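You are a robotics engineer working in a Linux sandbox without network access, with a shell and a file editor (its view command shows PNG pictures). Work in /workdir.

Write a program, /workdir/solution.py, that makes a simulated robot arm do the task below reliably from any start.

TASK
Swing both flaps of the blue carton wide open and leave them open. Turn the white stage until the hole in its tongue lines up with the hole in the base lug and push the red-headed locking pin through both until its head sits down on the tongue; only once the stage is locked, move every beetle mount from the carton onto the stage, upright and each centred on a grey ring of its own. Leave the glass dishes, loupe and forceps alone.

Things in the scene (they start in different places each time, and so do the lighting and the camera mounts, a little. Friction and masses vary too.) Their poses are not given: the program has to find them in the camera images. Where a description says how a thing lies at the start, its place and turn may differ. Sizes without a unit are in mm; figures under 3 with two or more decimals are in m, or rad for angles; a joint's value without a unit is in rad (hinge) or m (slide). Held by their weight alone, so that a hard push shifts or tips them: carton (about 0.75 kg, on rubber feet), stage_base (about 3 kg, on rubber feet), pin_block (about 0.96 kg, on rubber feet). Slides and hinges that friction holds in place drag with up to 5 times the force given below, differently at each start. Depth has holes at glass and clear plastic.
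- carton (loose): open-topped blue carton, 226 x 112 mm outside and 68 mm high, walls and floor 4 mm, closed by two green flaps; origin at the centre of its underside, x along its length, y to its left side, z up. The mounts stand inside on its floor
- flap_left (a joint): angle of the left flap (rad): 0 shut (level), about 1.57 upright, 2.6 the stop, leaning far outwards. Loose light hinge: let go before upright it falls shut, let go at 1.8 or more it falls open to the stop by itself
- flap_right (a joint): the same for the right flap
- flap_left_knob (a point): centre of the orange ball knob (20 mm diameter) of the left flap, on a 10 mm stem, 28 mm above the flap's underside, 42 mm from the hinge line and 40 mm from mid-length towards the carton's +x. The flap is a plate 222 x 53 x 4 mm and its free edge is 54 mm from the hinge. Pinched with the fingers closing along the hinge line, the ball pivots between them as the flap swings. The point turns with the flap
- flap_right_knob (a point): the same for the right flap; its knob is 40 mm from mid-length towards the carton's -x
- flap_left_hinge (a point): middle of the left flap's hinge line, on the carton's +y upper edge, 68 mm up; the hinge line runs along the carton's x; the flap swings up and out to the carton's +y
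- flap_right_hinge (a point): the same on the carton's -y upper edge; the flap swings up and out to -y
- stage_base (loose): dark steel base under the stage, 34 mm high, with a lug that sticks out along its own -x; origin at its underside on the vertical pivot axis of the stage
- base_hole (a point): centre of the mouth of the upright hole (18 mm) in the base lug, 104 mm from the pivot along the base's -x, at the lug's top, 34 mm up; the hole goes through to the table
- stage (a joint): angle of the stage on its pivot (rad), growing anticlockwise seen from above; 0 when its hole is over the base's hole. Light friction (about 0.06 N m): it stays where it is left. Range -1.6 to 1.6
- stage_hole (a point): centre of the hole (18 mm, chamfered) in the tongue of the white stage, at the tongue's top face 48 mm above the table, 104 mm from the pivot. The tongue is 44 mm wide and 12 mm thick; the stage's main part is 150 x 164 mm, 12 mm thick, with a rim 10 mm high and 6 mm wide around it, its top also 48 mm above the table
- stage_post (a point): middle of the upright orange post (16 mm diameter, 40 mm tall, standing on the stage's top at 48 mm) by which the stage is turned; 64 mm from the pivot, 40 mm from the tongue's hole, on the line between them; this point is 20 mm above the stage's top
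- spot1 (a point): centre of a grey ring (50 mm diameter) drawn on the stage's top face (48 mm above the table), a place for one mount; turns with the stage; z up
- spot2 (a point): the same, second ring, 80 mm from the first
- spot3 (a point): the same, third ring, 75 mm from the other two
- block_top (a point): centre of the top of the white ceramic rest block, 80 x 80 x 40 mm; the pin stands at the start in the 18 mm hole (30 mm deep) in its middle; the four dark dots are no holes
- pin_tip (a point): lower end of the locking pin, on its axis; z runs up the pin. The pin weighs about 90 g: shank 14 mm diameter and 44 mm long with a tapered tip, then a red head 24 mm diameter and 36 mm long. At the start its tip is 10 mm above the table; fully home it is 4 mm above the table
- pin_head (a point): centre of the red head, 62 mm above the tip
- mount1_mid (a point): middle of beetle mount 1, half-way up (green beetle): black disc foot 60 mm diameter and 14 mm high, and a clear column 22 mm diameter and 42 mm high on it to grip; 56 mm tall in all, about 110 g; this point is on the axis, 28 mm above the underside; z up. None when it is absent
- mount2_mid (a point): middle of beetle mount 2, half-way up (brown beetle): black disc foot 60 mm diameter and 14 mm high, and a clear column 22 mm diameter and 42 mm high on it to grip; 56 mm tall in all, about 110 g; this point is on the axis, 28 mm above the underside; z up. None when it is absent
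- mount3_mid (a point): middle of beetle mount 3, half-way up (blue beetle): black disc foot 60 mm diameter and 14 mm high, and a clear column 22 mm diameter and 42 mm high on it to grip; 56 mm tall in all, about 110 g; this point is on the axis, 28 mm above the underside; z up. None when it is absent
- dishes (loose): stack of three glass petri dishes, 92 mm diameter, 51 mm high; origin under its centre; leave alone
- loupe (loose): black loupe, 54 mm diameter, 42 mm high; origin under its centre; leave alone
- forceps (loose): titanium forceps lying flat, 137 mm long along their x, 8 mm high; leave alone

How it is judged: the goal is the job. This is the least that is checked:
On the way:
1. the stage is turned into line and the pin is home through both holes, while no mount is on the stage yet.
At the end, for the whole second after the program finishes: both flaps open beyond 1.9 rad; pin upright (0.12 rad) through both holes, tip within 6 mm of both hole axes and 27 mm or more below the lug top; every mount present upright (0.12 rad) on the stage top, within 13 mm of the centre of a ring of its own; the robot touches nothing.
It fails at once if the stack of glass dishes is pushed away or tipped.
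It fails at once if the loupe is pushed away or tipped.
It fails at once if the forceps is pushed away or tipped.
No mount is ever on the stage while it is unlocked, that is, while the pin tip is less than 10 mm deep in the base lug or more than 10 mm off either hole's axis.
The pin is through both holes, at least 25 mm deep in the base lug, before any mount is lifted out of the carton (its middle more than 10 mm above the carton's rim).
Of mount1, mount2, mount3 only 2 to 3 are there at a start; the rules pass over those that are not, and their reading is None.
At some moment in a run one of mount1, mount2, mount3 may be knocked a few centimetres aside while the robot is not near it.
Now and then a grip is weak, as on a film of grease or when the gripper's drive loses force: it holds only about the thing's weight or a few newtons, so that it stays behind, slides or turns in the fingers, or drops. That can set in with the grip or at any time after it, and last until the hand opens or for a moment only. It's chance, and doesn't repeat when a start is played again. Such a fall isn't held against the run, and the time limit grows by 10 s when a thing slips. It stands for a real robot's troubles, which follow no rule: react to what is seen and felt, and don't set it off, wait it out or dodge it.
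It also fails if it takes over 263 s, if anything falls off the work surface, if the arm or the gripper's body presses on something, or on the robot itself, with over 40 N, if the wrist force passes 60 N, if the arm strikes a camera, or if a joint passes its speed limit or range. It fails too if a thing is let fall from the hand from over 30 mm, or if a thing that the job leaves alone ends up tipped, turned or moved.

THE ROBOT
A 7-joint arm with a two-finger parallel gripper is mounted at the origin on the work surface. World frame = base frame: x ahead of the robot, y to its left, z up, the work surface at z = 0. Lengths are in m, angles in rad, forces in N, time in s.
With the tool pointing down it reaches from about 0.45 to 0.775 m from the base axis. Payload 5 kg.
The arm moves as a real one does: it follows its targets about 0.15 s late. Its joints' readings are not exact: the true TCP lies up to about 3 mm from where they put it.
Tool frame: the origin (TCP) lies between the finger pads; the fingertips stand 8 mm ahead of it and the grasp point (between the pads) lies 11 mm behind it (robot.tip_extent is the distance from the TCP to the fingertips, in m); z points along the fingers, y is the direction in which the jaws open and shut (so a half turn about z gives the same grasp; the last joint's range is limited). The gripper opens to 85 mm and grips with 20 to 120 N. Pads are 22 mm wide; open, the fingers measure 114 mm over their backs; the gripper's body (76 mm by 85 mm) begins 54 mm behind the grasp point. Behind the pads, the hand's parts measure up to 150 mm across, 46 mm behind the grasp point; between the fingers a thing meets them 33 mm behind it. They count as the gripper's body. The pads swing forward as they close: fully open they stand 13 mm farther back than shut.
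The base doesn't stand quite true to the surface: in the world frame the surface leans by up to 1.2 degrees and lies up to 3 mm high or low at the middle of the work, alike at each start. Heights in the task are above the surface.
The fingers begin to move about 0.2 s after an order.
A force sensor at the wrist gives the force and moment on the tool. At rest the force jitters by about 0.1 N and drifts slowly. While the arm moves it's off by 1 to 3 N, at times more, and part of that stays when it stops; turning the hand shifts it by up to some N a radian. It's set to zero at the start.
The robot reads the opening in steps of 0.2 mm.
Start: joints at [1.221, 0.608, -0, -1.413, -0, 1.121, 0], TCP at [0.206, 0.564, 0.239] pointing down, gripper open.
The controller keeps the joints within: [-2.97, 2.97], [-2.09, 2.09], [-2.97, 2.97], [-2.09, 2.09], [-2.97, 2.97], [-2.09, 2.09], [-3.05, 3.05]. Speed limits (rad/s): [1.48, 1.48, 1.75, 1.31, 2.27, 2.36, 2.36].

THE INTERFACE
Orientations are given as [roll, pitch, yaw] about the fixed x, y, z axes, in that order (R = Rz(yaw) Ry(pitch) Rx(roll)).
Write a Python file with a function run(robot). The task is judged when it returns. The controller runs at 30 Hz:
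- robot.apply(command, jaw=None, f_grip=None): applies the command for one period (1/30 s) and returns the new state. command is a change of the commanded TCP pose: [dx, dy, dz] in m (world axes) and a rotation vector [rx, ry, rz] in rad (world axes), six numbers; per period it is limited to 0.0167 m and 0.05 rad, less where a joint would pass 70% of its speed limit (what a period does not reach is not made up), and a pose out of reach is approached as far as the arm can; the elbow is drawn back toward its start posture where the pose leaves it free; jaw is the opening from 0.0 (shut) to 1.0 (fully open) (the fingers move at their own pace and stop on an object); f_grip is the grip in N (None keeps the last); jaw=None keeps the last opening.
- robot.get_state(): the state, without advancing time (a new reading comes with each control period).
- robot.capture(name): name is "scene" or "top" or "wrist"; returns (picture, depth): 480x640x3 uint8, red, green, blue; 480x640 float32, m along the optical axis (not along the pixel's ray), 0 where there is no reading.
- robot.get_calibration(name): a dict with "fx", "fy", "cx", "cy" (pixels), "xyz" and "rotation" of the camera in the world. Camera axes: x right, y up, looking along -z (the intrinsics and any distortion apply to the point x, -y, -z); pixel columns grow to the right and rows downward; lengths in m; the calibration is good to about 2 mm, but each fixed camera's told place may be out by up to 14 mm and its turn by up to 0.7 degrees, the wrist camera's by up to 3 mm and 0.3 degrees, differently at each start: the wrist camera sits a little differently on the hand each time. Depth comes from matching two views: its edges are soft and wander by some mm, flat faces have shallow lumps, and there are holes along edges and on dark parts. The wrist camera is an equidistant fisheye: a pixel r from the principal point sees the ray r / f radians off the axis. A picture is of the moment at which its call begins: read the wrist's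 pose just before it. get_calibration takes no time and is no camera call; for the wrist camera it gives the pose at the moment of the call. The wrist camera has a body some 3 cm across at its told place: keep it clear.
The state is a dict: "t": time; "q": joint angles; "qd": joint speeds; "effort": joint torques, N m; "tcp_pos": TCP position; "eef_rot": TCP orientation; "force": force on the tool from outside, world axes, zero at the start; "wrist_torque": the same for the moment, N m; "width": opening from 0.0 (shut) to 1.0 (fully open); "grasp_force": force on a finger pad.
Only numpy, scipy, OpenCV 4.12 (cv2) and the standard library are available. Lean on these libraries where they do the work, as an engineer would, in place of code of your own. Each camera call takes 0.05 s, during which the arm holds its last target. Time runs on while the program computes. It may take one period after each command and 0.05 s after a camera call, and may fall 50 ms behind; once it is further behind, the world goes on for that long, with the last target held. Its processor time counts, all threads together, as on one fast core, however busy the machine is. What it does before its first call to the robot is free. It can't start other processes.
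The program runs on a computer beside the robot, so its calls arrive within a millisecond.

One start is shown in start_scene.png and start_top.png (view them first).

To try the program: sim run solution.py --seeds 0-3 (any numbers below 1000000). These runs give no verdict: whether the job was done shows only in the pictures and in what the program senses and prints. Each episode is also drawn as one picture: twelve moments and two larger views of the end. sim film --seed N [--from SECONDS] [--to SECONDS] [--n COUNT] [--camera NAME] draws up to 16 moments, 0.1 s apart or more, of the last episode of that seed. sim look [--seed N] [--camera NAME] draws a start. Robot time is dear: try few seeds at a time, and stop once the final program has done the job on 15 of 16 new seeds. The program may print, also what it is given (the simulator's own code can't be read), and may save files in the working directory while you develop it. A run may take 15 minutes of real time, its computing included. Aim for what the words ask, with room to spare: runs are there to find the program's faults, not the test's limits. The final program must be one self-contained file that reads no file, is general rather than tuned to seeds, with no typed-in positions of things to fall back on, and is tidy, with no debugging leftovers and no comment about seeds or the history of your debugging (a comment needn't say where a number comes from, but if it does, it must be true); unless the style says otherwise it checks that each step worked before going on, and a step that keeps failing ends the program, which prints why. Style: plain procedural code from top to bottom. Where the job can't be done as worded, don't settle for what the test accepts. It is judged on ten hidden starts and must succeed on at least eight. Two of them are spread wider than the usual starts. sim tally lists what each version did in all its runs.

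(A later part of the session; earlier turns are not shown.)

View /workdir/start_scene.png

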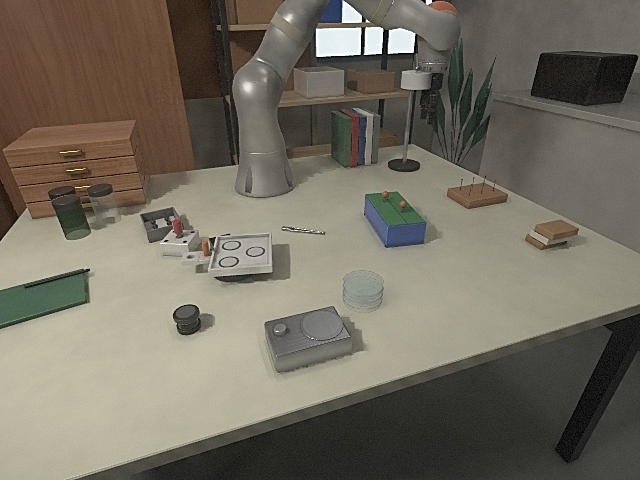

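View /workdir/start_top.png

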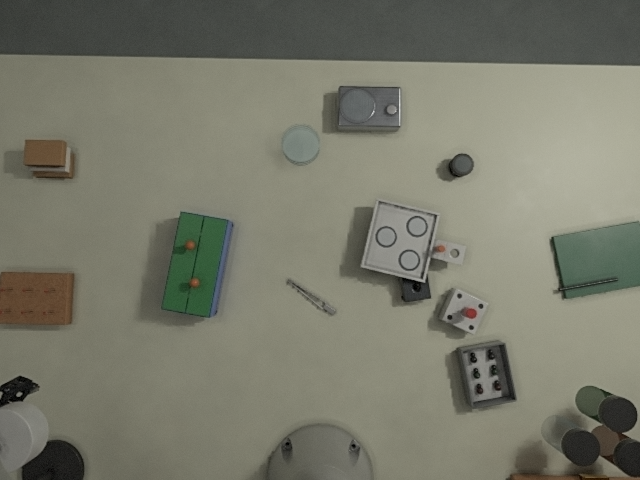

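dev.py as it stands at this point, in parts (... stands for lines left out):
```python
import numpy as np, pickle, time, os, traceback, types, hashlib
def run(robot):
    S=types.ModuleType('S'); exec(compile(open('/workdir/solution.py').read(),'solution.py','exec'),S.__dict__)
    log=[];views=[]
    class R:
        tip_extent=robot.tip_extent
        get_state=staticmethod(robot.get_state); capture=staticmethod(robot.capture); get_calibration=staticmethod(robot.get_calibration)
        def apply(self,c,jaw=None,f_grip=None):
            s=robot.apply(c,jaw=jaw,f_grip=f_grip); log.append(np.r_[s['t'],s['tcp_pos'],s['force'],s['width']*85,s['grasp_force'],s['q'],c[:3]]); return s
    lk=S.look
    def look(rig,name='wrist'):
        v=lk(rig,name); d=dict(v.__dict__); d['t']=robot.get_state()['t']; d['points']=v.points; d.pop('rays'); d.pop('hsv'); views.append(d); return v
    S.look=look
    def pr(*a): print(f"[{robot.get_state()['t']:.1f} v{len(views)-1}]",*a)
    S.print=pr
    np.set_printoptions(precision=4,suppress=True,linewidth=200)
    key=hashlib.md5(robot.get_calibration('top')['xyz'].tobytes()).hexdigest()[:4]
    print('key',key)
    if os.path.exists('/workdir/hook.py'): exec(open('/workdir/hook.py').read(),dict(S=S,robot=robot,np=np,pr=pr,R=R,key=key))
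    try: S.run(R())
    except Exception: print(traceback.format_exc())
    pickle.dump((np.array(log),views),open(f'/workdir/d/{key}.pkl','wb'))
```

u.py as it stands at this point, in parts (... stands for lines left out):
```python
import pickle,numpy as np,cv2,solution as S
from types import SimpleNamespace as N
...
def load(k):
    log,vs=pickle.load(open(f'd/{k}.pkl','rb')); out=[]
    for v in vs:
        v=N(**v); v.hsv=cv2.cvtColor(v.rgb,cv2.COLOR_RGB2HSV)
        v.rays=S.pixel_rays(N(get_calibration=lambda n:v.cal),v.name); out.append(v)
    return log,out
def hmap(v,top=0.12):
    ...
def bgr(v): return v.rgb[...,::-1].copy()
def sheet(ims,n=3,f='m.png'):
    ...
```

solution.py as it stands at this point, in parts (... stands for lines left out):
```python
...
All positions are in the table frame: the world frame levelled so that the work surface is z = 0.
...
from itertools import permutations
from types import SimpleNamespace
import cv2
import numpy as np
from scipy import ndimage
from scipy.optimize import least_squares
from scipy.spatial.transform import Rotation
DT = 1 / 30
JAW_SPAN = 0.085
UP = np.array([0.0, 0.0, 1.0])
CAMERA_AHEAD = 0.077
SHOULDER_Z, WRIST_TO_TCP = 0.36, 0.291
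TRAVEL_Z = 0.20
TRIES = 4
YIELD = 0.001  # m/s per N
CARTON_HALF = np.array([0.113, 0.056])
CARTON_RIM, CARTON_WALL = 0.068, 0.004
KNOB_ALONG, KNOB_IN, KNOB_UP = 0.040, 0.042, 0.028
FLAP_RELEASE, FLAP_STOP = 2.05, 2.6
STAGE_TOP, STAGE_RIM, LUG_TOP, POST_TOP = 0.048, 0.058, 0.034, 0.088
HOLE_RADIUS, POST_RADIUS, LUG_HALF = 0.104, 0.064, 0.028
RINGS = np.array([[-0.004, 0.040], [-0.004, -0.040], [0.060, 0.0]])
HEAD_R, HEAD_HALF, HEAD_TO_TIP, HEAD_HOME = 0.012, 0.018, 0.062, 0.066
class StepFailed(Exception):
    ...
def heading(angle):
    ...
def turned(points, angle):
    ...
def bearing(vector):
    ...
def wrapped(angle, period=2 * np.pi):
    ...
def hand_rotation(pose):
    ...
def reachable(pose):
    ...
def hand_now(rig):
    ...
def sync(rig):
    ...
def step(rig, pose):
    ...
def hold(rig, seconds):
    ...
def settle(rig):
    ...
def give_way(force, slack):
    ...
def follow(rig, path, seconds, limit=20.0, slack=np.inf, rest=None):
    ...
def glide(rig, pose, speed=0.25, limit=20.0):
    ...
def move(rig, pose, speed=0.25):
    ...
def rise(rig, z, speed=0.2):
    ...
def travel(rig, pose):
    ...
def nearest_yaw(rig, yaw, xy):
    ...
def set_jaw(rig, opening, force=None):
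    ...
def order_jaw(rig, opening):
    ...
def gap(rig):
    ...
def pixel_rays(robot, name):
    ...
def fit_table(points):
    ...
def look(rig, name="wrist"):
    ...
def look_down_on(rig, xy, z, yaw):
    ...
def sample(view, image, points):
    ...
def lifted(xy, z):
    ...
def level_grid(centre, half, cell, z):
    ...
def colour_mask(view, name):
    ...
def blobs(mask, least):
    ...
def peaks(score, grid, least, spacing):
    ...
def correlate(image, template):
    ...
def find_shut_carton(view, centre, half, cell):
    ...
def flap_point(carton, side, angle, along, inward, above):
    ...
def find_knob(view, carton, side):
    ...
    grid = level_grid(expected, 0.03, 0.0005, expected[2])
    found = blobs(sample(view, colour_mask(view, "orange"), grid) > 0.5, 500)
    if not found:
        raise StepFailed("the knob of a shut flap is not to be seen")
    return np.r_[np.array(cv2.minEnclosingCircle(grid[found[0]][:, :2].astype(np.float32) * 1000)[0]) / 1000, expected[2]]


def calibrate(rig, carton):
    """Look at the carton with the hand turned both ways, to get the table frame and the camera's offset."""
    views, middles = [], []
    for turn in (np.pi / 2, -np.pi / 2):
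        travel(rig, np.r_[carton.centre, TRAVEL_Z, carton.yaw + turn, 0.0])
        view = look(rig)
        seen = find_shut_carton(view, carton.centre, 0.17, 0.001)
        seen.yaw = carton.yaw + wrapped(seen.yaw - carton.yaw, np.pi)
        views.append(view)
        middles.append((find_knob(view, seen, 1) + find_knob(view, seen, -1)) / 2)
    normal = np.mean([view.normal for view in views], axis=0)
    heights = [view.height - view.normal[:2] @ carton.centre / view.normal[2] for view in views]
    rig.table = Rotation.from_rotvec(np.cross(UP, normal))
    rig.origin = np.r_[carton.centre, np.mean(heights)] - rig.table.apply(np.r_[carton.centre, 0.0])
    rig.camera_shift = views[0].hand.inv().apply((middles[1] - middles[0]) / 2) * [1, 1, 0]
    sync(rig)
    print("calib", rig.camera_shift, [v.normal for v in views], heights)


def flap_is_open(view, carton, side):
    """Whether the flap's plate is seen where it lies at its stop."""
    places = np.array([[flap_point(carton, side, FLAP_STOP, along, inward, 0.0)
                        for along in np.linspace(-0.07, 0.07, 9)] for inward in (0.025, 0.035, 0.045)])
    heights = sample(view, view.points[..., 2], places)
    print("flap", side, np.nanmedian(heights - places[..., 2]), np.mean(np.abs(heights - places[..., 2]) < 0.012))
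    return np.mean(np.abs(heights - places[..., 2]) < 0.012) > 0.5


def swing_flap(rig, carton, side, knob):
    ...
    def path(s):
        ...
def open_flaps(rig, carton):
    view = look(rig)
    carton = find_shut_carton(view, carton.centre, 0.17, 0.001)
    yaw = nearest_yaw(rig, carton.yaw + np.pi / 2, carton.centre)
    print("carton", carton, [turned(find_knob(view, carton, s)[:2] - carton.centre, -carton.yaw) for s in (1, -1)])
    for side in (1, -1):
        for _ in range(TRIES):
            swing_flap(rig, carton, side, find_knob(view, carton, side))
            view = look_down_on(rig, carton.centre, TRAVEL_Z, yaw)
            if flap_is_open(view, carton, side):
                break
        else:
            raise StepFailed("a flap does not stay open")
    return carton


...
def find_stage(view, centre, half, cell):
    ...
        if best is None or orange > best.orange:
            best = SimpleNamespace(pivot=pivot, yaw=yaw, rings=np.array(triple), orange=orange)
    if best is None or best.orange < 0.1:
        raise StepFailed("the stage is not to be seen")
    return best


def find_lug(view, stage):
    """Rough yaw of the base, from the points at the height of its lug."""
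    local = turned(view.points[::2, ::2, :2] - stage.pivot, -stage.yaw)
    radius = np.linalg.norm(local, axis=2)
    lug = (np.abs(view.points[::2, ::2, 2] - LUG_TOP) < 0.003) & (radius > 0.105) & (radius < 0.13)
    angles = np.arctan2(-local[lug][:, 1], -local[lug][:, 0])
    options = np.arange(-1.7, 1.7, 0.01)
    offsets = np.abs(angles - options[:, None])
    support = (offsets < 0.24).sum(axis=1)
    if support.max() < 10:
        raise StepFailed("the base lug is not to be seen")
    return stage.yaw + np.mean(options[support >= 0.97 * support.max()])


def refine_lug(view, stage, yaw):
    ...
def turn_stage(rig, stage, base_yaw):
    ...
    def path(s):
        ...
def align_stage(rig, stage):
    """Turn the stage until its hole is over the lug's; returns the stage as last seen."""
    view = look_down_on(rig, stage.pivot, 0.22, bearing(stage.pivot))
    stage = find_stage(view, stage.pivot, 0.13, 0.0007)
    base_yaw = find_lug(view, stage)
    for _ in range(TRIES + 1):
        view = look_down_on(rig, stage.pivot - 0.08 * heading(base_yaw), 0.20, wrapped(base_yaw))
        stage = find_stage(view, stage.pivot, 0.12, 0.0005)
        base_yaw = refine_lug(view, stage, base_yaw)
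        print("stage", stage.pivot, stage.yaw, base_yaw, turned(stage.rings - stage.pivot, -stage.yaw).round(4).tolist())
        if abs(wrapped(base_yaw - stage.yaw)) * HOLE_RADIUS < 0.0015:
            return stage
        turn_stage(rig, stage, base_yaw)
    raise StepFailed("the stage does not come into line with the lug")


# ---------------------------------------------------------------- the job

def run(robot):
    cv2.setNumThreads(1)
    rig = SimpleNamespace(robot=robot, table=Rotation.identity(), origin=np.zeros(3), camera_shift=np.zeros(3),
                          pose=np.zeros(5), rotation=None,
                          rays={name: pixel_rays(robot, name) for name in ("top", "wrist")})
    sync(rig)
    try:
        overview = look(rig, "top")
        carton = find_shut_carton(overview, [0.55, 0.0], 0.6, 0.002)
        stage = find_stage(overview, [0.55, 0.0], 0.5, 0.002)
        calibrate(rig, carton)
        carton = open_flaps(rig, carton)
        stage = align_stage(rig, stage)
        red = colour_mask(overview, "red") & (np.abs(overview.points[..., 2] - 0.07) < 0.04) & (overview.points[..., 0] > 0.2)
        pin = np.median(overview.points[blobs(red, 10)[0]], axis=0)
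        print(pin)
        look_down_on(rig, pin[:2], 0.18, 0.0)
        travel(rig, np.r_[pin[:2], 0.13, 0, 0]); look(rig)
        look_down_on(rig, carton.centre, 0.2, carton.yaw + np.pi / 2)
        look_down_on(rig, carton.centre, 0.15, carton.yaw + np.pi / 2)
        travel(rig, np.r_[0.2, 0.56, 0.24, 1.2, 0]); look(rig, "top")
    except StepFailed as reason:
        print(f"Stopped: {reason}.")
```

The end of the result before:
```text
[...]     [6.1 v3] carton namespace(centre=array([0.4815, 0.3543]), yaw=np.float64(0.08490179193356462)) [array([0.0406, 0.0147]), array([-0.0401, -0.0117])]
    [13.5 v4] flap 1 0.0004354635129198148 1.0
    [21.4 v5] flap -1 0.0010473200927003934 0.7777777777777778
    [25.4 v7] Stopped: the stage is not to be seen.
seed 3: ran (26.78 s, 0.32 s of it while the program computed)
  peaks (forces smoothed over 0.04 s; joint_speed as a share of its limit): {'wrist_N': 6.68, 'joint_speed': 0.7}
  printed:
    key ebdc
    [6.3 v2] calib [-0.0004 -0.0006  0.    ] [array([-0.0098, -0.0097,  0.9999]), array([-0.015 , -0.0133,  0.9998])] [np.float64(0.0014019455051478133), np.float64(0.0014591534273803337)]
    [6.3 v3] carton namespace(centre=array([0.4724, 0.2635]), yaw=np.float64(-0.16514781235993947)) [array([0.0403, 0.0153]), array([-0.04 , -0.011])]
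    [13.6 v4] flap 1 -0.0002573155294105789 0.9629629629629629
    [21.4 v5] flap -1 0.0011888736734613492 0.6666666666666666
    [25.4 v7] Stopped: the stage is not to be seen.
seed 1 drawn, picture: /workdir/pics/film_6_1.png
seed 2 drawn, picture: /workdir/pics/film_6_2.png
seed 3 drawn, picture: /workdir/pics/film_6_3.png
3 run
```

```bash
cd /workdir; python3 -c "
from u import *
ims=[]
for k in ['650d','2fe9','ebdc']:
  l,v=load(k); ims+=[bgr(v[5]),hmap(v[5]),bgr(v[7])]
sheet(ims)
"
```

View /workdir/m.png

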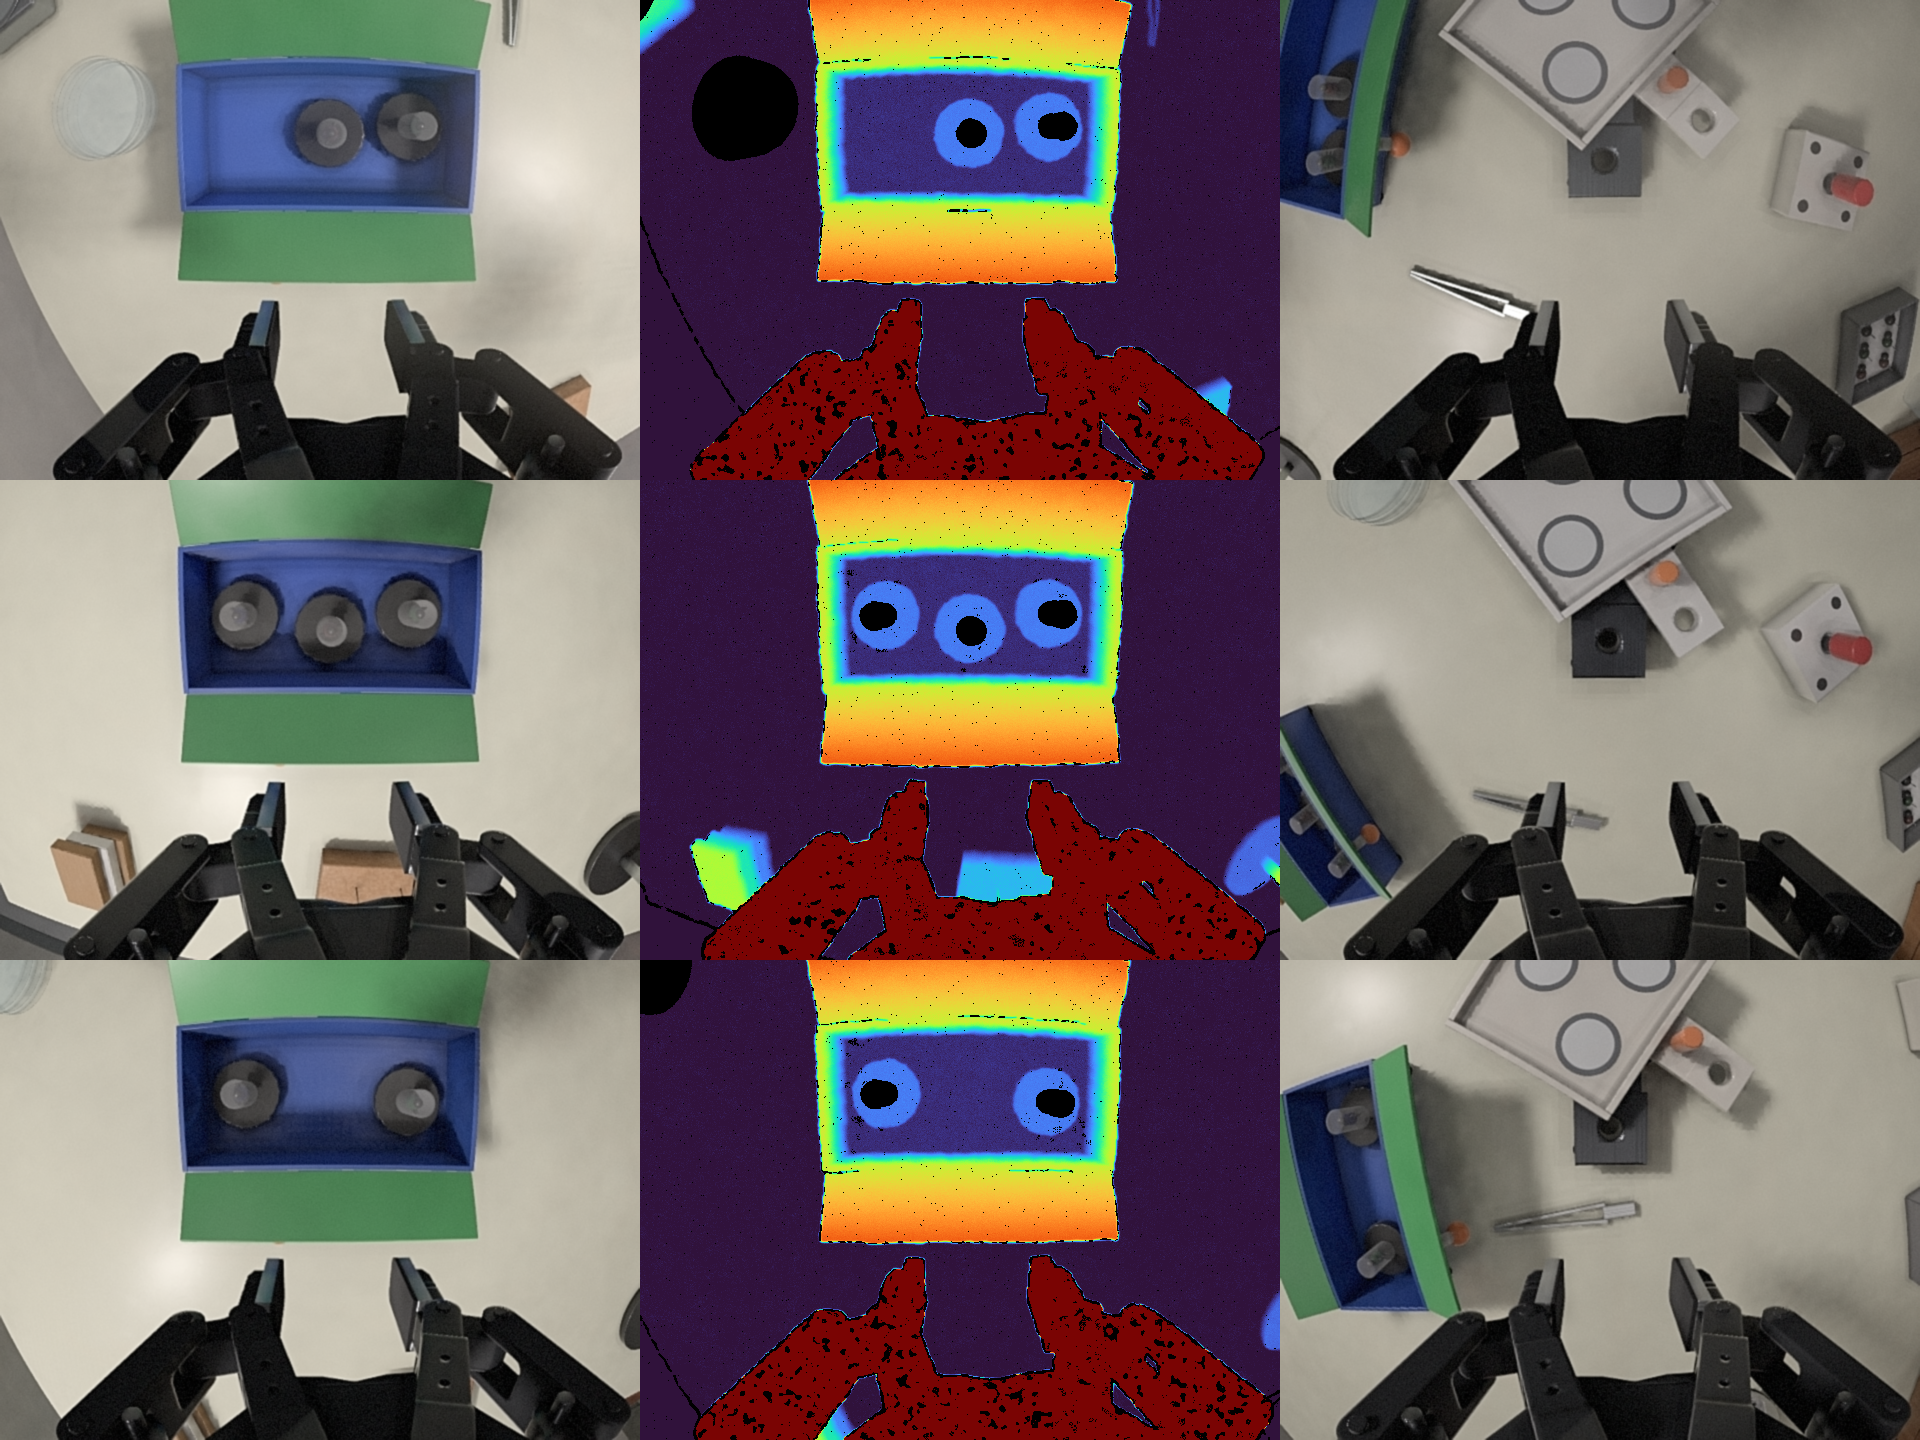

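```bash
cd /workdir; python3 - <<'E'
s=open('solution.py').read()
def rep(a,b):
    global s
    assert s.count(a)==1,a
    s=s.replace(a,b)
a=s.index('def calibrate'); b=s.index('def flap_is_open')
s=s[:a]+s[b:]
rep('''def find_lug(''','''def calibrate(rig, stage):
    """See the rings with the hand turned both ways, to get the table frame and the wrist camera's offset."""
    middle = stage.rings.mean(axis=0)
    views, middles = [], []
    for turn in (np.pi / 2, -np.pi / 2):
        travel(rig, np.r_[middle, 0.24, bearing(middle) + turn, 0.0])
        views.append(look(rig))
        middles.append(find_stage(views[-1], middle, 0.11, 0.0005).rings.mean(axis=0))
    rig.camera_shift = views[0].hand.inv().apply(np.r_[middles[1] - middles[0], 0.0] / 2)
    height = np.mean([view.height - view.normal[:2] @ middle for view in views])
    rig.table = Rotation.from_rotvec(np.cross(UP, np.mean([view.normal for view in views], axis=0)))
    rig.origin = np.r_[middle, height] - rig.table.apply(np.r_[middle, 0.0])
    sync(rig)
    print("calib", rig.camera_shift, [v.normal for v in views], height)


def find_lug(''')
rep('''    view = look(rig)
    carton = find_shut_carton(view, carton.centre, 0.17, 0.001)
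    yaw = nearest_yaw(rig, carton.yaw + np.pi / 2, carton.centre)
''','''    yaw = nearest_yaw(rig, carton.yaw + np.pi / 2, carton.centre)
    view = look_down_on(rig, carton.centre, 0.22, yaw)
    carton = find_shut_carton(view, carton.centre, 0.17, 0.001)
''')
rep("look_down_on(rig, carton.centre, TRAVEL_Z, yaw)","look_down_on(rig, carton.centre + 0.02 * heading(yaw), 0.22, yaw)")
rep("stage.pivot - 0.08 * heading(base_yaw), 0.20,","stage.pivot, 0.22,")
rep("calibrate(rig, carton)","calibrate(rig, stage)")
a=s.index('        look_down_on(rig, pin[:2], 0.18'); b=s.index('    except StepFailed')
s=s[:a]+'''        yaw = wrapped(stage.yaw)
        view = look_down_on(rig, pin[:2] - 0.05 * heading(yaw), 0.16, yaw)
        centre, axis = find_pin(view, pin, UP)
        order_jaw(rig, 0.05)
        travel(rig, np.r_[centre[:2], 0.12, yaw, 0]); find_pin(look(rig), pin, UP)
        move(rig, np.r_[centre[:2], 0.066, yaw, 0], 0.1); find_pin(look(rig), pin, UP)
        print(set_jaw(rig, 0, 50.0)); find_pin(look(rig), pin, UP)
        move(rig, np.r_[centre[:2], 0.125, yaw, 0], 0.1); find_pin(look(rig), rig.pose[:3], UP)
        hole = stage.pivot - HOLE_RADIUS * heading(stage.yaw)
        move(rig, np.r_[hole, 0.125, yaw, 0]); find_pin(look(rig), rig.pose[:3], UP)
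        move(rig, np.r_[hole, 0.108, yaw, 0])
        print("down")
        glide(rig, np.r_[hole, 0.058, yaw, 0], 0.015, 12)
        settle(rig)
        set_jaw(rig, 0.05)
        rise(rig, 0.13)
        view = look_down_on(rig, stage.pivot, 0.22, yaw); find_pin(view, np.r_[hole, 0.066], UP); print(hole)
'''+s[b:]
rep('''# ---------------------------------------------------------------- the job
''','''# ---------------------------------------------------------------- pin

def cylinder_distance(points, centre, axis, radius, half):
    """Signed distance of points from the surface of a solid cylinder."""
    along = (points - centre) @ axis
    radial = np.linalg.norm(points - centre - along[:, None] * axis, axis=1) - radius
    beyond = np.abs(along) - half
    return np.hypot(np.maximum(radial, 0), np.maximum(beyond, 0)) + np.minimum(np.maximum(radial, beyond), 0)


def fit_cylinder(points, centre, axis, radius, half):
    """Centre, axis and mean misfit of a cylinder of known size fitted to points."""
    points = points[::1 + len(points) // 400].astype(float)
    sideways = np.linalg.svd(axis[None])[2][1:]

    def unpack(x):
        direction = axis + x[3:] @ sideways / 30
        return centre + x[:3] / 1000, direction / np.linalg.norm(direction)

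    fit = least_squares(lambda x: 1000 * cylinder_distance(points, *unpack(x), radius, half),
                        np.zeros(5), loss="cauchy", f_scale=1.0, max_nfev=25)
    return *unpack(fit.x), np.minimum(np.abs(fit.fun), 4).mean() / 1000


def find_pin(view, near, axis):
    mask = ndimage.binary_erosion(colour_mask(view, "red"), iterations=3) & (np.linalg.norm(view.points - near, axis=2) < 0.05)
    points = view.points[mask]
    centre, axis, misfit = fit_cylinder(points, np.median(points, axis=0) - 0.01 * UP, axis, HEAD_R, HEAD_HALF)
    print("pin", len(points), centre, axis, round(misfit, 4), "in hand", view.hand.inv().apply(centre - view.tcp))
    return centre, axis


# ---------------------------------------------------------------- the job
''')
open('solution.py','w').write(s)
E
sim run dev.py --seeds 1-3
```

```text
seed 1: stopped at 48.72 s: the program stopped with an error, or used up its computing time (48.72 s, 0.35 s of it while the program computed)
  peaks (forces smoothed over 0.04 s; joint_speed as a share of its limit): {'wrist_N': 24.79, 'joint_speed': 0.7}
  printed:
    Traceback (most recent call last):
      File "/workdir/dev.py", line 22, in run
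        pickle.dump((np.array(log),views),open(f'/workdir/d/{key}.pkl','wb'))
        ~~~~~~~~~~~^^^^^^^^^^^^^^^^^^^^^^^^^^^^^^^^^^^^^^^^^^^^^^^^^^^^^^^^^^
    OSError: [Errno 27] File too large
    key 650d
    [7.4 v2] calib [ 0.0008  0.0019 -0.    ] [array([-0.0124, -0.0105,  0.9999]), array([-0.015 , -0.014 ,  0.9998])] -0.0006841587613416085
    [9.1 v3] carton namespace(centre=array([0.6001, 0.2064]), yaw=np.float64(-0.32175073920430464)) [array([0.0384, 0.0131]), array([-0.0423, -0.0128])]
    [16.9 v4] flap 1 0.0006375737060859421 1.0
    [24.9 v5] flap -1 0.0007429340729936673 1.0
    [28.2 v7] lug -0.08507071757089457 -0.10707071757089448 0.3224632255733013
    [28.2 v7] stage [ 0.5955 -0.0493] 0.7656743454340657 -0.10707071757089448 [[-0.0041, 0.04], [-0.0039, -0.0399], [0.06, -0.0001]]
    [35.4 v8] lug -0.10707071757089448 -0.09107071757089436 0.5088308751583099
    [35.4 v8] stage [ 0.5952 -0.0477] -0.08336489966350429 -0.09107071757089436 [[-0.0041, 0.0402], [-0.0039, -0.0401], [0.06, -0.0001]]
    [35.4 v8] [ 0.4451 -0.2534  0.0869]
    [37.0 v9] pin 889 [ 0.4647 -0.2531  0.0722] [-0.0072 -0.0142  0.9999] 0.0006 in hand [ 0.1301 -0.0124  0.0879]
    [38.5 v10] pin 1212 [ 0.4658 -0.2512  0.0722] [-0.0052 -0.0054  1.    ] 0.0004 in hand [ 0.0011 -0.0021  0.0478]
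    [39.5 v11] pin 3281 [ 0.4665 -0.2499  0.0722] [-0.0084 -0.0223  0.9997] 0.0004 in hand [ 0.0016 -0.0034 -0.0062]
    [40.0 v11] 0.02266334894613583
    [40.1 v12] pin 3704 [ 0.4662 -0.2532  0.0721] [-0.0068 -0.0316  0.9995] 0.0004 in hand [ 0.0015  0.     -0.0061]
    [41.2 v13] pin 3346 [ 0.4662 -0.2533  0.1308] [-0.0233 -0.0259  0.9994] 0.0004 in hand [ 0.0015  0.     -0.0059]
    [42.5 v14] pin 3057 [ 0.4931 -0.0394  0.1314] [-0.0053 -0.0241  0.9997] 0.0004 in hand [ 0.0016  0.0002 -0.0064]
    [43.2 v14] down
    [48.7 v15] pin 416 [ 0.493  -0.0421  0.0662] [-0.0005 -0.009   1.    ] 0.0005 in hand [-0.0254  0.0029  0.1537]
    [48.7 v15] [ 0.4916 -0.0391]
seed 2: stopped at 49.03 s: the program stopped with an error, or used up its computing time (49.03 s, 0.29 s of it while the program computed)
  peaks (forces smoothed over 0.04 s; joint_speed as a share of its limit): {'wrist_N': 22.08, 'joint_speed': 0.7}
  printed:
    Traceback (most recent call last):
      File "/workdir/dev.py", line 22, in run
        pickle.dump((np.array(log),views),open(f'/workdir/d/{key}.pkl','wb'))
        ~~~~~~~~~~~^^^^^^^^^^^^^^^^^^^^^^^^^^^^^^^^^^^^^^^^^^^^^^^^^^^^^^^^^^
    OSError: [Errno 27] File too large
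    key 2fe9
    [7.7 v2] calib [ 0.0022 -0.0002 -0.    ] [array([-0.0163, -0.0116,  0.9998]), array([-0.0115, -0.0132,  0.9998])] -0.0015931645350656604
    [10.2 v3] carton namespace(centre=array([0.4814, 0.3553]), yaw=np.float64(0.08919358422114665)) [array([0.0404, 0.0135]), array([-0.0402, -0.0126])]
    [17.7 v4] flap 1 0.000654017137463353 1.0
    [25.5 v5] flap -1 0.0015744527071401004 1.0
    [29.2 v7] lug -0.3359757782941866 -0.35797577829418653 0.4944213512353599
    [29.2 v7] stage [ 0.6404 -0.0684] 0.2948909206187026 -0.35597577829418653 [[-0.004, 0.0403], [-0.0039, -0.0402], [0.06, -0.0001]]
    [35.8 v8] lug -0.35597577829418653 -0.3479757782941864 0.8219603598117828
    [35.8 v8] stage [ 0.6406 -0.0673] -0.33764465916445785 -0.3459757782941864 [[-0.0042, 0.0403], [-0.0041, -0.0402], [0.0603, -0.0001]]
    [35.8 v8] [ 0.4775 -0.2389  0.0853]
    [37.3 v9] pin 939 [ 0.4883 -0.2277  0.0724] [-0.0064  0.0307  0.9995] 0.0006 in hand [ 0.1218 -0.0161  0.0877]
    [38.8 v10] pin 1195 [ 0.4872 -0.2284  0.0723] [-0.0153  0.0194  0.9997] 0.0005 in hand [-0.0007  0.0009  0.0477]
    [39.8 v11] pin 2969 [ 0.4876 -0.229   0.0723] [-0.0036  0.0054  1.    ] 0.0004 in hand [-0.0002  0.0015 -0.0063]
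    [40.3 v11] 0.02266334894613583
    [40.4 v12] pin 3218 [ 0.4881 -0.2279  0.0723] [-0.0002  0.0061  1.    ] 0.0004 in hand [-0.0002  0.0002 -0.0063]
    [41.5 v13] pin 2874 [ 0.488  -0.2279  0.1311] [-0.0029  0.0154  0.9999] 0.0004 in hand [-0.0002  0.0003 -0.0062]
    [42.8 v14] pin 3279 [ 0.5423 -0.033   0.1318] [0.0046 0.0095 0.9999] 0.0004 in hand [-0.      0.0001 -0.0067]
    [43.5 v14] down
    [49.0 v15] pin 401 [ 0.5417 -0.0309  0.0663] [0.0043 0.0137 0.9999] 0.0005 in hand [-0.0283 -0.0015  0.1536]
    [49.0 v15] [ 0.5424 -0.0328]
seed 3: stopped at 49.82 s: the program stopped with an error, or used up its computing time (49.82 s, 0.28 s of it while the program computed)
  peaks (forces smoothed over 0.04 s; joint_speed as a share of its limit): {'wrist_N': 23.69, 'joint_speed': 0.7}
  printed:
    Traceback (most recent call last):
      File "/workdir/dev.py", line 22, in run
        pickle.dump((np.array(log),views),open(f'/workdir/d/{key}.pkl','wb'))
        ~~~~~~~~~~~^^^^^^^^^^^^^^^^^^^^^^^^^^^^^^^^^^^^^^^^^^^^^^^^^^^^^^^^^^
    OSError: [Errno 27] File too large
    key ebdc
    [7.2 v2] calib [-0.0006 -0.0003  0.    ] [array([-0.0112, -0.0102,  0.9999]), array([-0.0157, -0.0143,  0.9998])] 0.00034321247641951914
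    [9.0 v3] carton namespace(centre=array([0.4717, 0.2654]), yaw=np.float64(-0.15741692203154845)) [array([0.0409, 0.0134]), array([-0.0395, -0.0125])]
    [16.1 v4] flap 1 0.0006219813475832059 1.0
    [23.8 v5] flap -1 0.0013207976907178287 1.0
    [27.6 v7] lug -0.267628961417116 -0.2836289614171159 0.521406089887023
    [27.6 v7] stage [ 0.5613 -0.0004] 0.7350672750831455 -0.2816289614171159 [[-0.004, 0.0402], [-0.0039, -0.0401], [0.0599, -0.0001]]
    [35.2 v8] lug -0.2816289614171159 -0.2596289614171158 0.6968944370746613
    [35.2 v8] stage [0.561  0.0013] -0.24710319008241233 -0.2596289614171158 [[-0.0041, 0.04], [-0.004, -0.0399], [0.0601, -0.0]]
    [35.2 v8] [ 0.5096 -0.3909  0.0872]
    [37.3 v9] pin 937 [ 0.5217 -0.3822  0.0722] [-0.0137  0.0026  0.9999] 0.0005 in hand [ 0.1366 -0.0114  0.0879]
    [38.8 v10] pin 1580 [ 0.5214 -0.3837  0.0722] [-0.0121  0.002   0.9999] 0.0004 in hand [0.0001 0.0015 0.0479]
    [39.8 v11] pin 3358 [ 0.5214 -0.3838  0.0721] [ 0.0002 -0.0058  1.    ] 0.0004 in hand [ 0.0001  0.0017 -0.0061]
    [40.3 v11] 0.022466276346604214
    [40.4 v12] pin 2949 [ 0.5216 -0.3824  0.0721] [0.0035 0.0118 0.9999] 0.0003 in hand [-0.0001  0.0002 -0.006 ]
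    [41.4 v13] pin 2665 [ 0.5217 -0.3826  0.1307] [0.0061 0.0117 0.9999] 0.0004 in hand [ 0.      0.0004 -0.0059]
    [43.5 v14] pin 3477 [0.4604 0.0264 0.1319] [-0.0016  0.0063  1.    ] 0.0004 in hand [ 0.0002  0.0002 -0.0068]
    [44.2 v14] down
    [49.8 v15] pin 498 [0.4611 0.0235 0.0663] [ 0.0029 -0.0035  1.    ] 0.0005 in hand [-0.0253  0.0029  0.1536]
    [49.8 v15] [0.4602 0.0268]
seed 1 drawn, picture: /workdir/pics/film_9_1.png
seed 2 drawn, picture: /workdir/pics/film_9_2.png
seed 3 drawn, picture: /workdir/pics/film_9_3.png
3 run
```

```bash
cd /workdir; rm -f d/????.pkl; python3 - <<'E'
s=open('dev.py').read()
s=s.replace("d['points']=v.points; d.pop('rays')","d['depth']=last['d']; d.pop('points'); d.pop('rays')")
s=s.replace("capture=staticmethod(robot.capture); ","")
s=s.replace("        def apply(","        def capture(self,n):\n            r=robot.capture(n); last['d']=r[1]; return r\n        def apply(")
s=s.replace("log=[];","last={};log=[];")
s=s.replace("    pickle.dump((np.array(log),views),open(f'/workdir/d/{key}.pkl','wb'))","""    for d in views: d['depth']=np.clip(d['depth']*(2e4),0,65535).astype('u2')
    for f in os.listdir('/workdir/d'):
        if f.startswith(key): os.remove('/workdir/d/'+f)
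    for i in range(0,len(views),15): pickle.dump((np.array(log),views[i:i+15]),open(f'/workdir/d/{key}_{i:03d}.pkl','wb'))""")
open('dev.py','w').write(s)
s=open('u.py').read()
s=s.replace("log,vs=pickle.load(open(f'd/{k}.pkl','rb')); out=[]","""import glob
    vs=[];out=[]
    for f in sorted(glob.glob(f'd/{k}_*.pkl')):
        log,x=pickle.load(open(f,'rb')); vs+=x""")
s=s.replace("; out.append(v)","; v.depth=(v.depth/2e4).astype('f4'); v.points=((v.rays*v.depth[...,None])@v.matrix.T+v.eye).astype('f4'); v.points[v.depth==0]=np.nan; out.append(v)")
s+='''def plot(l,t0,t1,f='m2.png'):
    l=l[(l[:,0]>t0)&(l[:,0]<t1)]; im=np.full((700,1500,3),255,'u1'); X=(l[:,0]-t0)/(t1-t0)*1500
    for y in range(-30,31,10): cv2.line(im,(0,200-y*6),(1500,200-y*6),(220,220,220)); cv2.putText(im,str(y),(0,200-y*6),0,.4,(0,0,0))
    for t in range(int(t0),int(t1)+1,max(1,int((t1-t0)/30))): x=int((t-t0)/(t1-t0)*1500); cv2.line(im,(x,0),(x,700),(230,230,230)); cv2.putText(im,str(t),(x,695),0,.4,(0,0,0))
    for Y,c in [(200-l[:,4]*6,(0,0,255)),(200-l[:,5]*6,(0,160,0)),(200-l[:,6]*6,(255,0,0)),(680-l[:,3]*1000,(0,0,0)),(680-l[:,7]*3,(255,0,255)),(680-l[:,8]*3,(0,160,255))]:
        cv2.polylines(im,[np.c_[X,Y].astype('i4')],False,c)
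    cv2.imwrite(f,im)
'''
open('u.py','w').write(s)
E
sim run dev.py --seeds 1 | head -3;  python3 -c "
from u import *
l,v=load('650d'); sheet([bgr(v[i]) for i in (8,9,11,13,14,15)]+[hmap(v[i],.2) for i in (13,14,15)]); plot(l,9,49)"
```

View /workdir/m.png

View /workdir/m2.png

```text
seed 1: ran (49.91 s, 0.17 s of it while the program computed)
  peaks (forces smoothed over 0.04 s; joint_speed as a share of its limit): {'wrist_N': 28.09, 'joint_speed': 0.7}
  printed:
```

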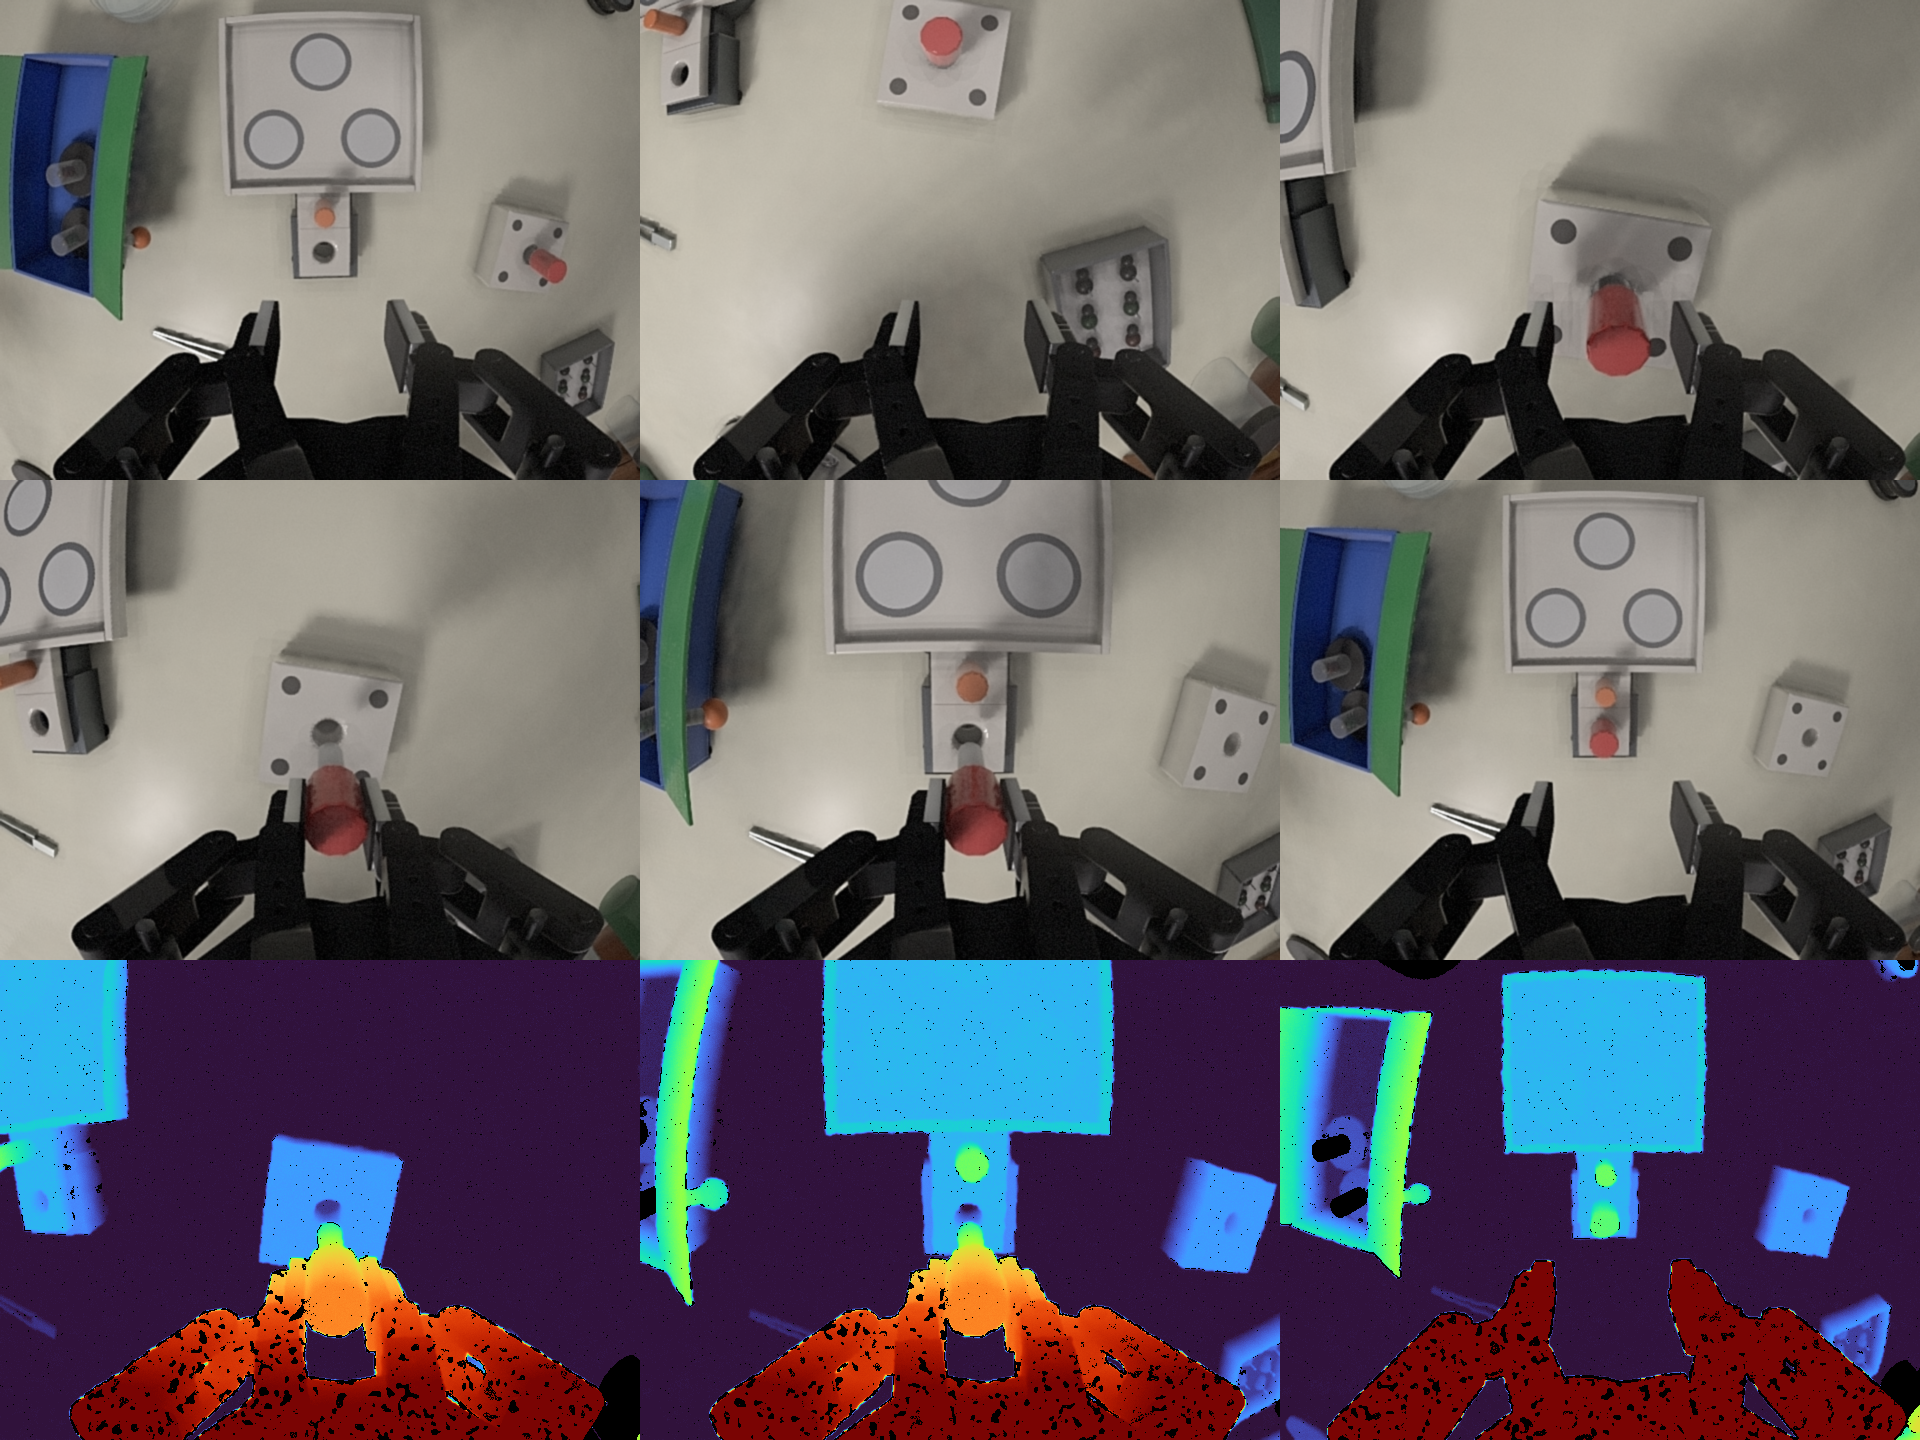

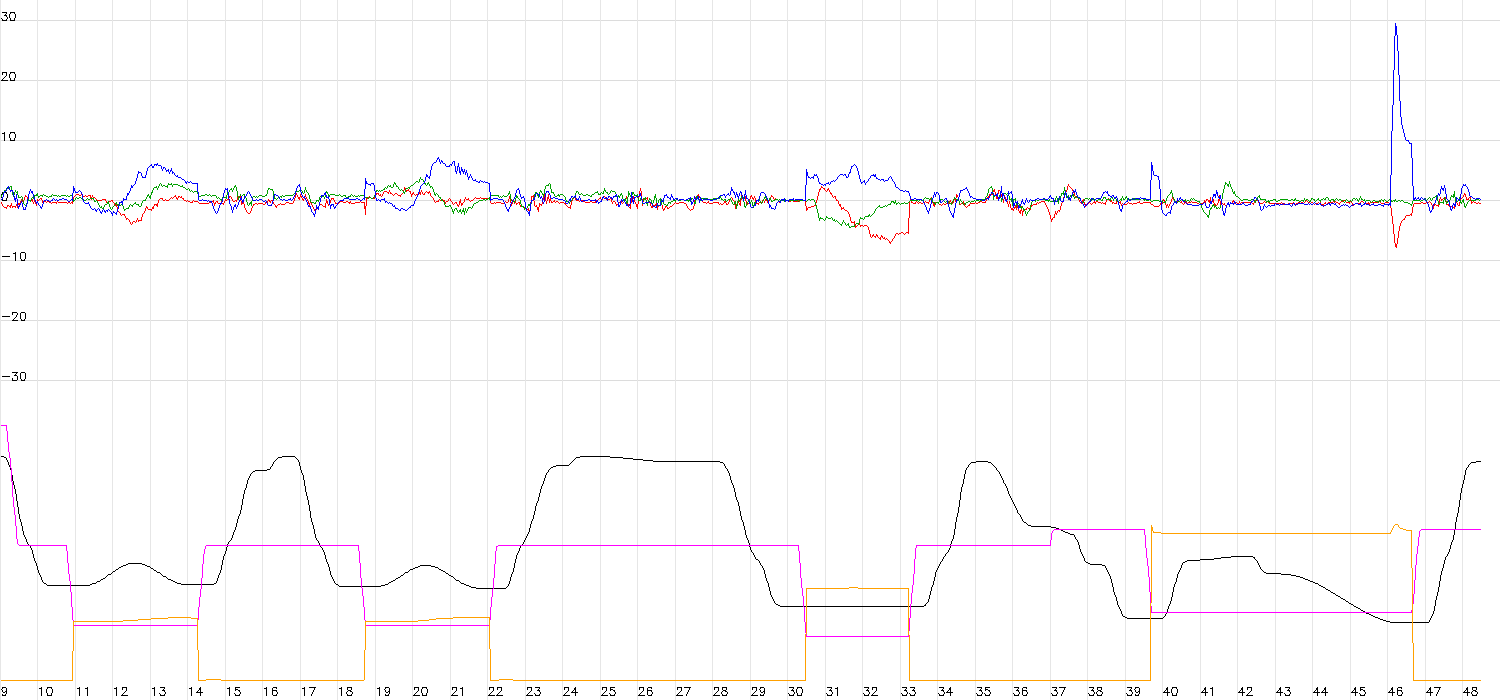

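```bash
cd /workdir; cat > t1.py <<'E'
from u import *
from scipy import ndimage
from scipy.optimize import least_squares
l,v=load('650d')
ims=[]
for i in (1,2,6,7,8):
    st=S.find_stage(v[i],[.6,-.05],.13,.0005)
    g=S.level_grid(st.pivot-.064*S.heading(st.yaw),.02,.00025,.088)
    m=S.sample(v[i],S.colour_mask(v[i],'orange'),g)>.5
    P=S.turned(g[m][:,:2]-st.pivot,-st.yaw)
    print(i,st.pivot,st.yaw,P.min(0),P.max(0))
    t=np.arange(-.035,.035,.0002); G=np.dstack(np.meshgrid(-.104-t,-t,indexing='ij'))
    im=S.sample(v[i],bgr(v[i]),S.lifted(S.turned(G,st.yaw)+st.pivot,.048)).copy()
    cv2.circle(im,(175,175),45,(0,255,0)); ims.append(im)
sheet(ims,5)
def fit(view,near,sil):
    red=S.colour_mask(view,'red')
    mask=ndimage.binary_erosion(red,iterations=3)&(np.linalg.norm(view.points-near,axis=2)<.05)
    pts=view.points[mask]; c,a,_=S.fit_cylinder(pts,np.median(pts,0)-.01*S.UP,S.UP,.012,.018)
    if not sil: return c,a
    blob=ndimage.binary_fill_holes(S.blobs(red&ndimage.binary_dilation(mask,iterations=6),10)[0])
    edge=blob&~ndimage.binary_erosion(blob)
    rays=view.rays[edge]@view.matrix.T; rays/=np.linalg.norm(rays,axis=1,keepdims=True)
    R=np.linalg.norm(c-view.eye)+np.linspace(-.024,.024,33)
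    Q=(view.eye+rays[:,None]*R[:,None]).reshape(-1,3); pts=pts[::1+len(pts)//200]
    def un(x): d=a+np.r_[x[3:],0]/30; return c+x[:3]/1000,d/np.linalg.norm(d)
    def res(x):
        return 1000*np.r_[.5*S.cylinder_distance(pts,*un(x),.012,.018),S.cylinder_distance(Q,*un(x),.012,.018).reshape(len(rays),-1).min(1)]
    f=least_squares(res,np.zeros(5),loss='cauchy',f_scale=.5)
    return un(f.x)
for i,n in [(8,[.465,-.25,.07]),(9,[.465,-.25,.07]),(10,[.465,-.25,.07]),(11,[.465,-.25,.07]),(12,[.465,-.25,.07]),(13,[.465,-.25,.13]),(14,[.49,-.04,.13]),(15,[.49,-.04,.07])]:
    print(i,*fit(v[i],n,0),*fit(v[i],n,1))
for nm in('red','orange'):
  for i in (0,8,9,13):
    m=ndimage.binary_erosion(S.colour_mask(v[i],nm))&(v[i].points[...,0]>.3)&(abs(v[i].points[...,1])<.4); h=v[i].hsv[m].astype(int); h[:,0]=(h[:,0]+90)%180-90
    if len(h): print(nm,i,np.percentile(h,[5,50,95],axis=0).T.tolist())
E
python3 t1.py
```

View /workdir/m.png

```text
1 [ 0.5887 -0.0537] 0.7646371587560699 [-0.0683 -0.0063] [-0.0444  0.0118]
2 [ 0.5922 -0.0524] 0.7682624241107339 [-0.0686 -0.0072] [-0.0557  0.0055]
6 [ 0.5957 -0.0495] 0.7656743454340658 [-0.0679 -0.0055] [-0.055   0.0064]
7 [ 0.5957 -0.0492] 0.7646371587560691 [-0.0679 -0.006 ] [-0.0546  0.0064]
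8 [ 0.5951 -0.0477] -0.08299238360315567 [-0.0679 -0.0067] [-0.0544  0.0066]
8 [ 0.4655 -0.2488  0.072 ] [-0.0176 -0.0424  0.9989] [ 0.4676 -0.2497  0.0721] [-0.0518  0.0105  0.9986]
9 [ 0.4643 -0.2488  0.0723] [-0.0063  0.0065  1.    ] [ 0.4661 -0.2511  0.0722] [-0.0782  0.0062  0.9969]
10 [ 0.4676 -0.2472  0.0722] [-0.0043  0.0209  0.9998] [ 0.4683 -0.2495  0.0721] [ 0.023  -0.0153  0.9996]
11 [ 0.4665 -0.2499  0.0723] [-0.0069 -0.011   0.9999] [ 0.4666 -0.2498  0.0721] [ 0.1077 -0.0422  0.9933]
12 [ 0.4665 -0.2491  0.0721] [-0.0014  0.0079  1.    ] [ 0.4664 -0.2494  0.0719] [0.1095 0.011  0.9939]
13 [ 0.4665 -0.2494  0.1308] [-0.0028 -0.0012  1.    ] [ 0.4662 -0.2494  0.1307] [ 0.1143 -0.0061  0.9934]
14 [ 0.4937 -0.0395  0.1315] [-0.0081 -0.0017  1.    ] [ 0.4932 -0.0394  0.1313] [0.0492 0.     0.9988]
15 [ 0.4934 -0.0412  0.0663] [-0.0236  0.028   0.9993] [ 0.4934 -0.0405  0.0664] [0.1531 0.0311 0.9877]
red 0 [[1.6500000000000004, 2.0, 3.0], [125.65, 142.0, 151.35], [107.0, 114.0, 123.35]]
red 8 [[1.0, 2.0, 3.0], [104.0, 120.0, 135.0], [104.0, 130.0, 142.0]]
red 9 [[1.0, 1.0, 1.0], [115.45, 125.0, 128.0], [156.0, 172.0, 175.0]]
red 13 [[0.0, 1.0, 4.0], [104.0, 136.0, 162.0], [48.0, 99.0, 138.0]]
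orange 0 [[11.0, 13.0, 14.0], [124.7, 139.0, 151.0], [105.0, 114.0, 134.6]]
orange 8 [[9.0, 9.0, 10.0], [115.0, 127.0, 159.54999999999995], [73.0, 150.5, 172.0]]
orange 9 [[9.0, 9.0, 10.0], [121.0, 132.0, 147.0], [103.0, 127.0, 177.0]]
orange 13 [[8.0, 9.0, 10.0], [121.0, 131.0, 145.0], [73.0, 110.0, 117.0]]
```

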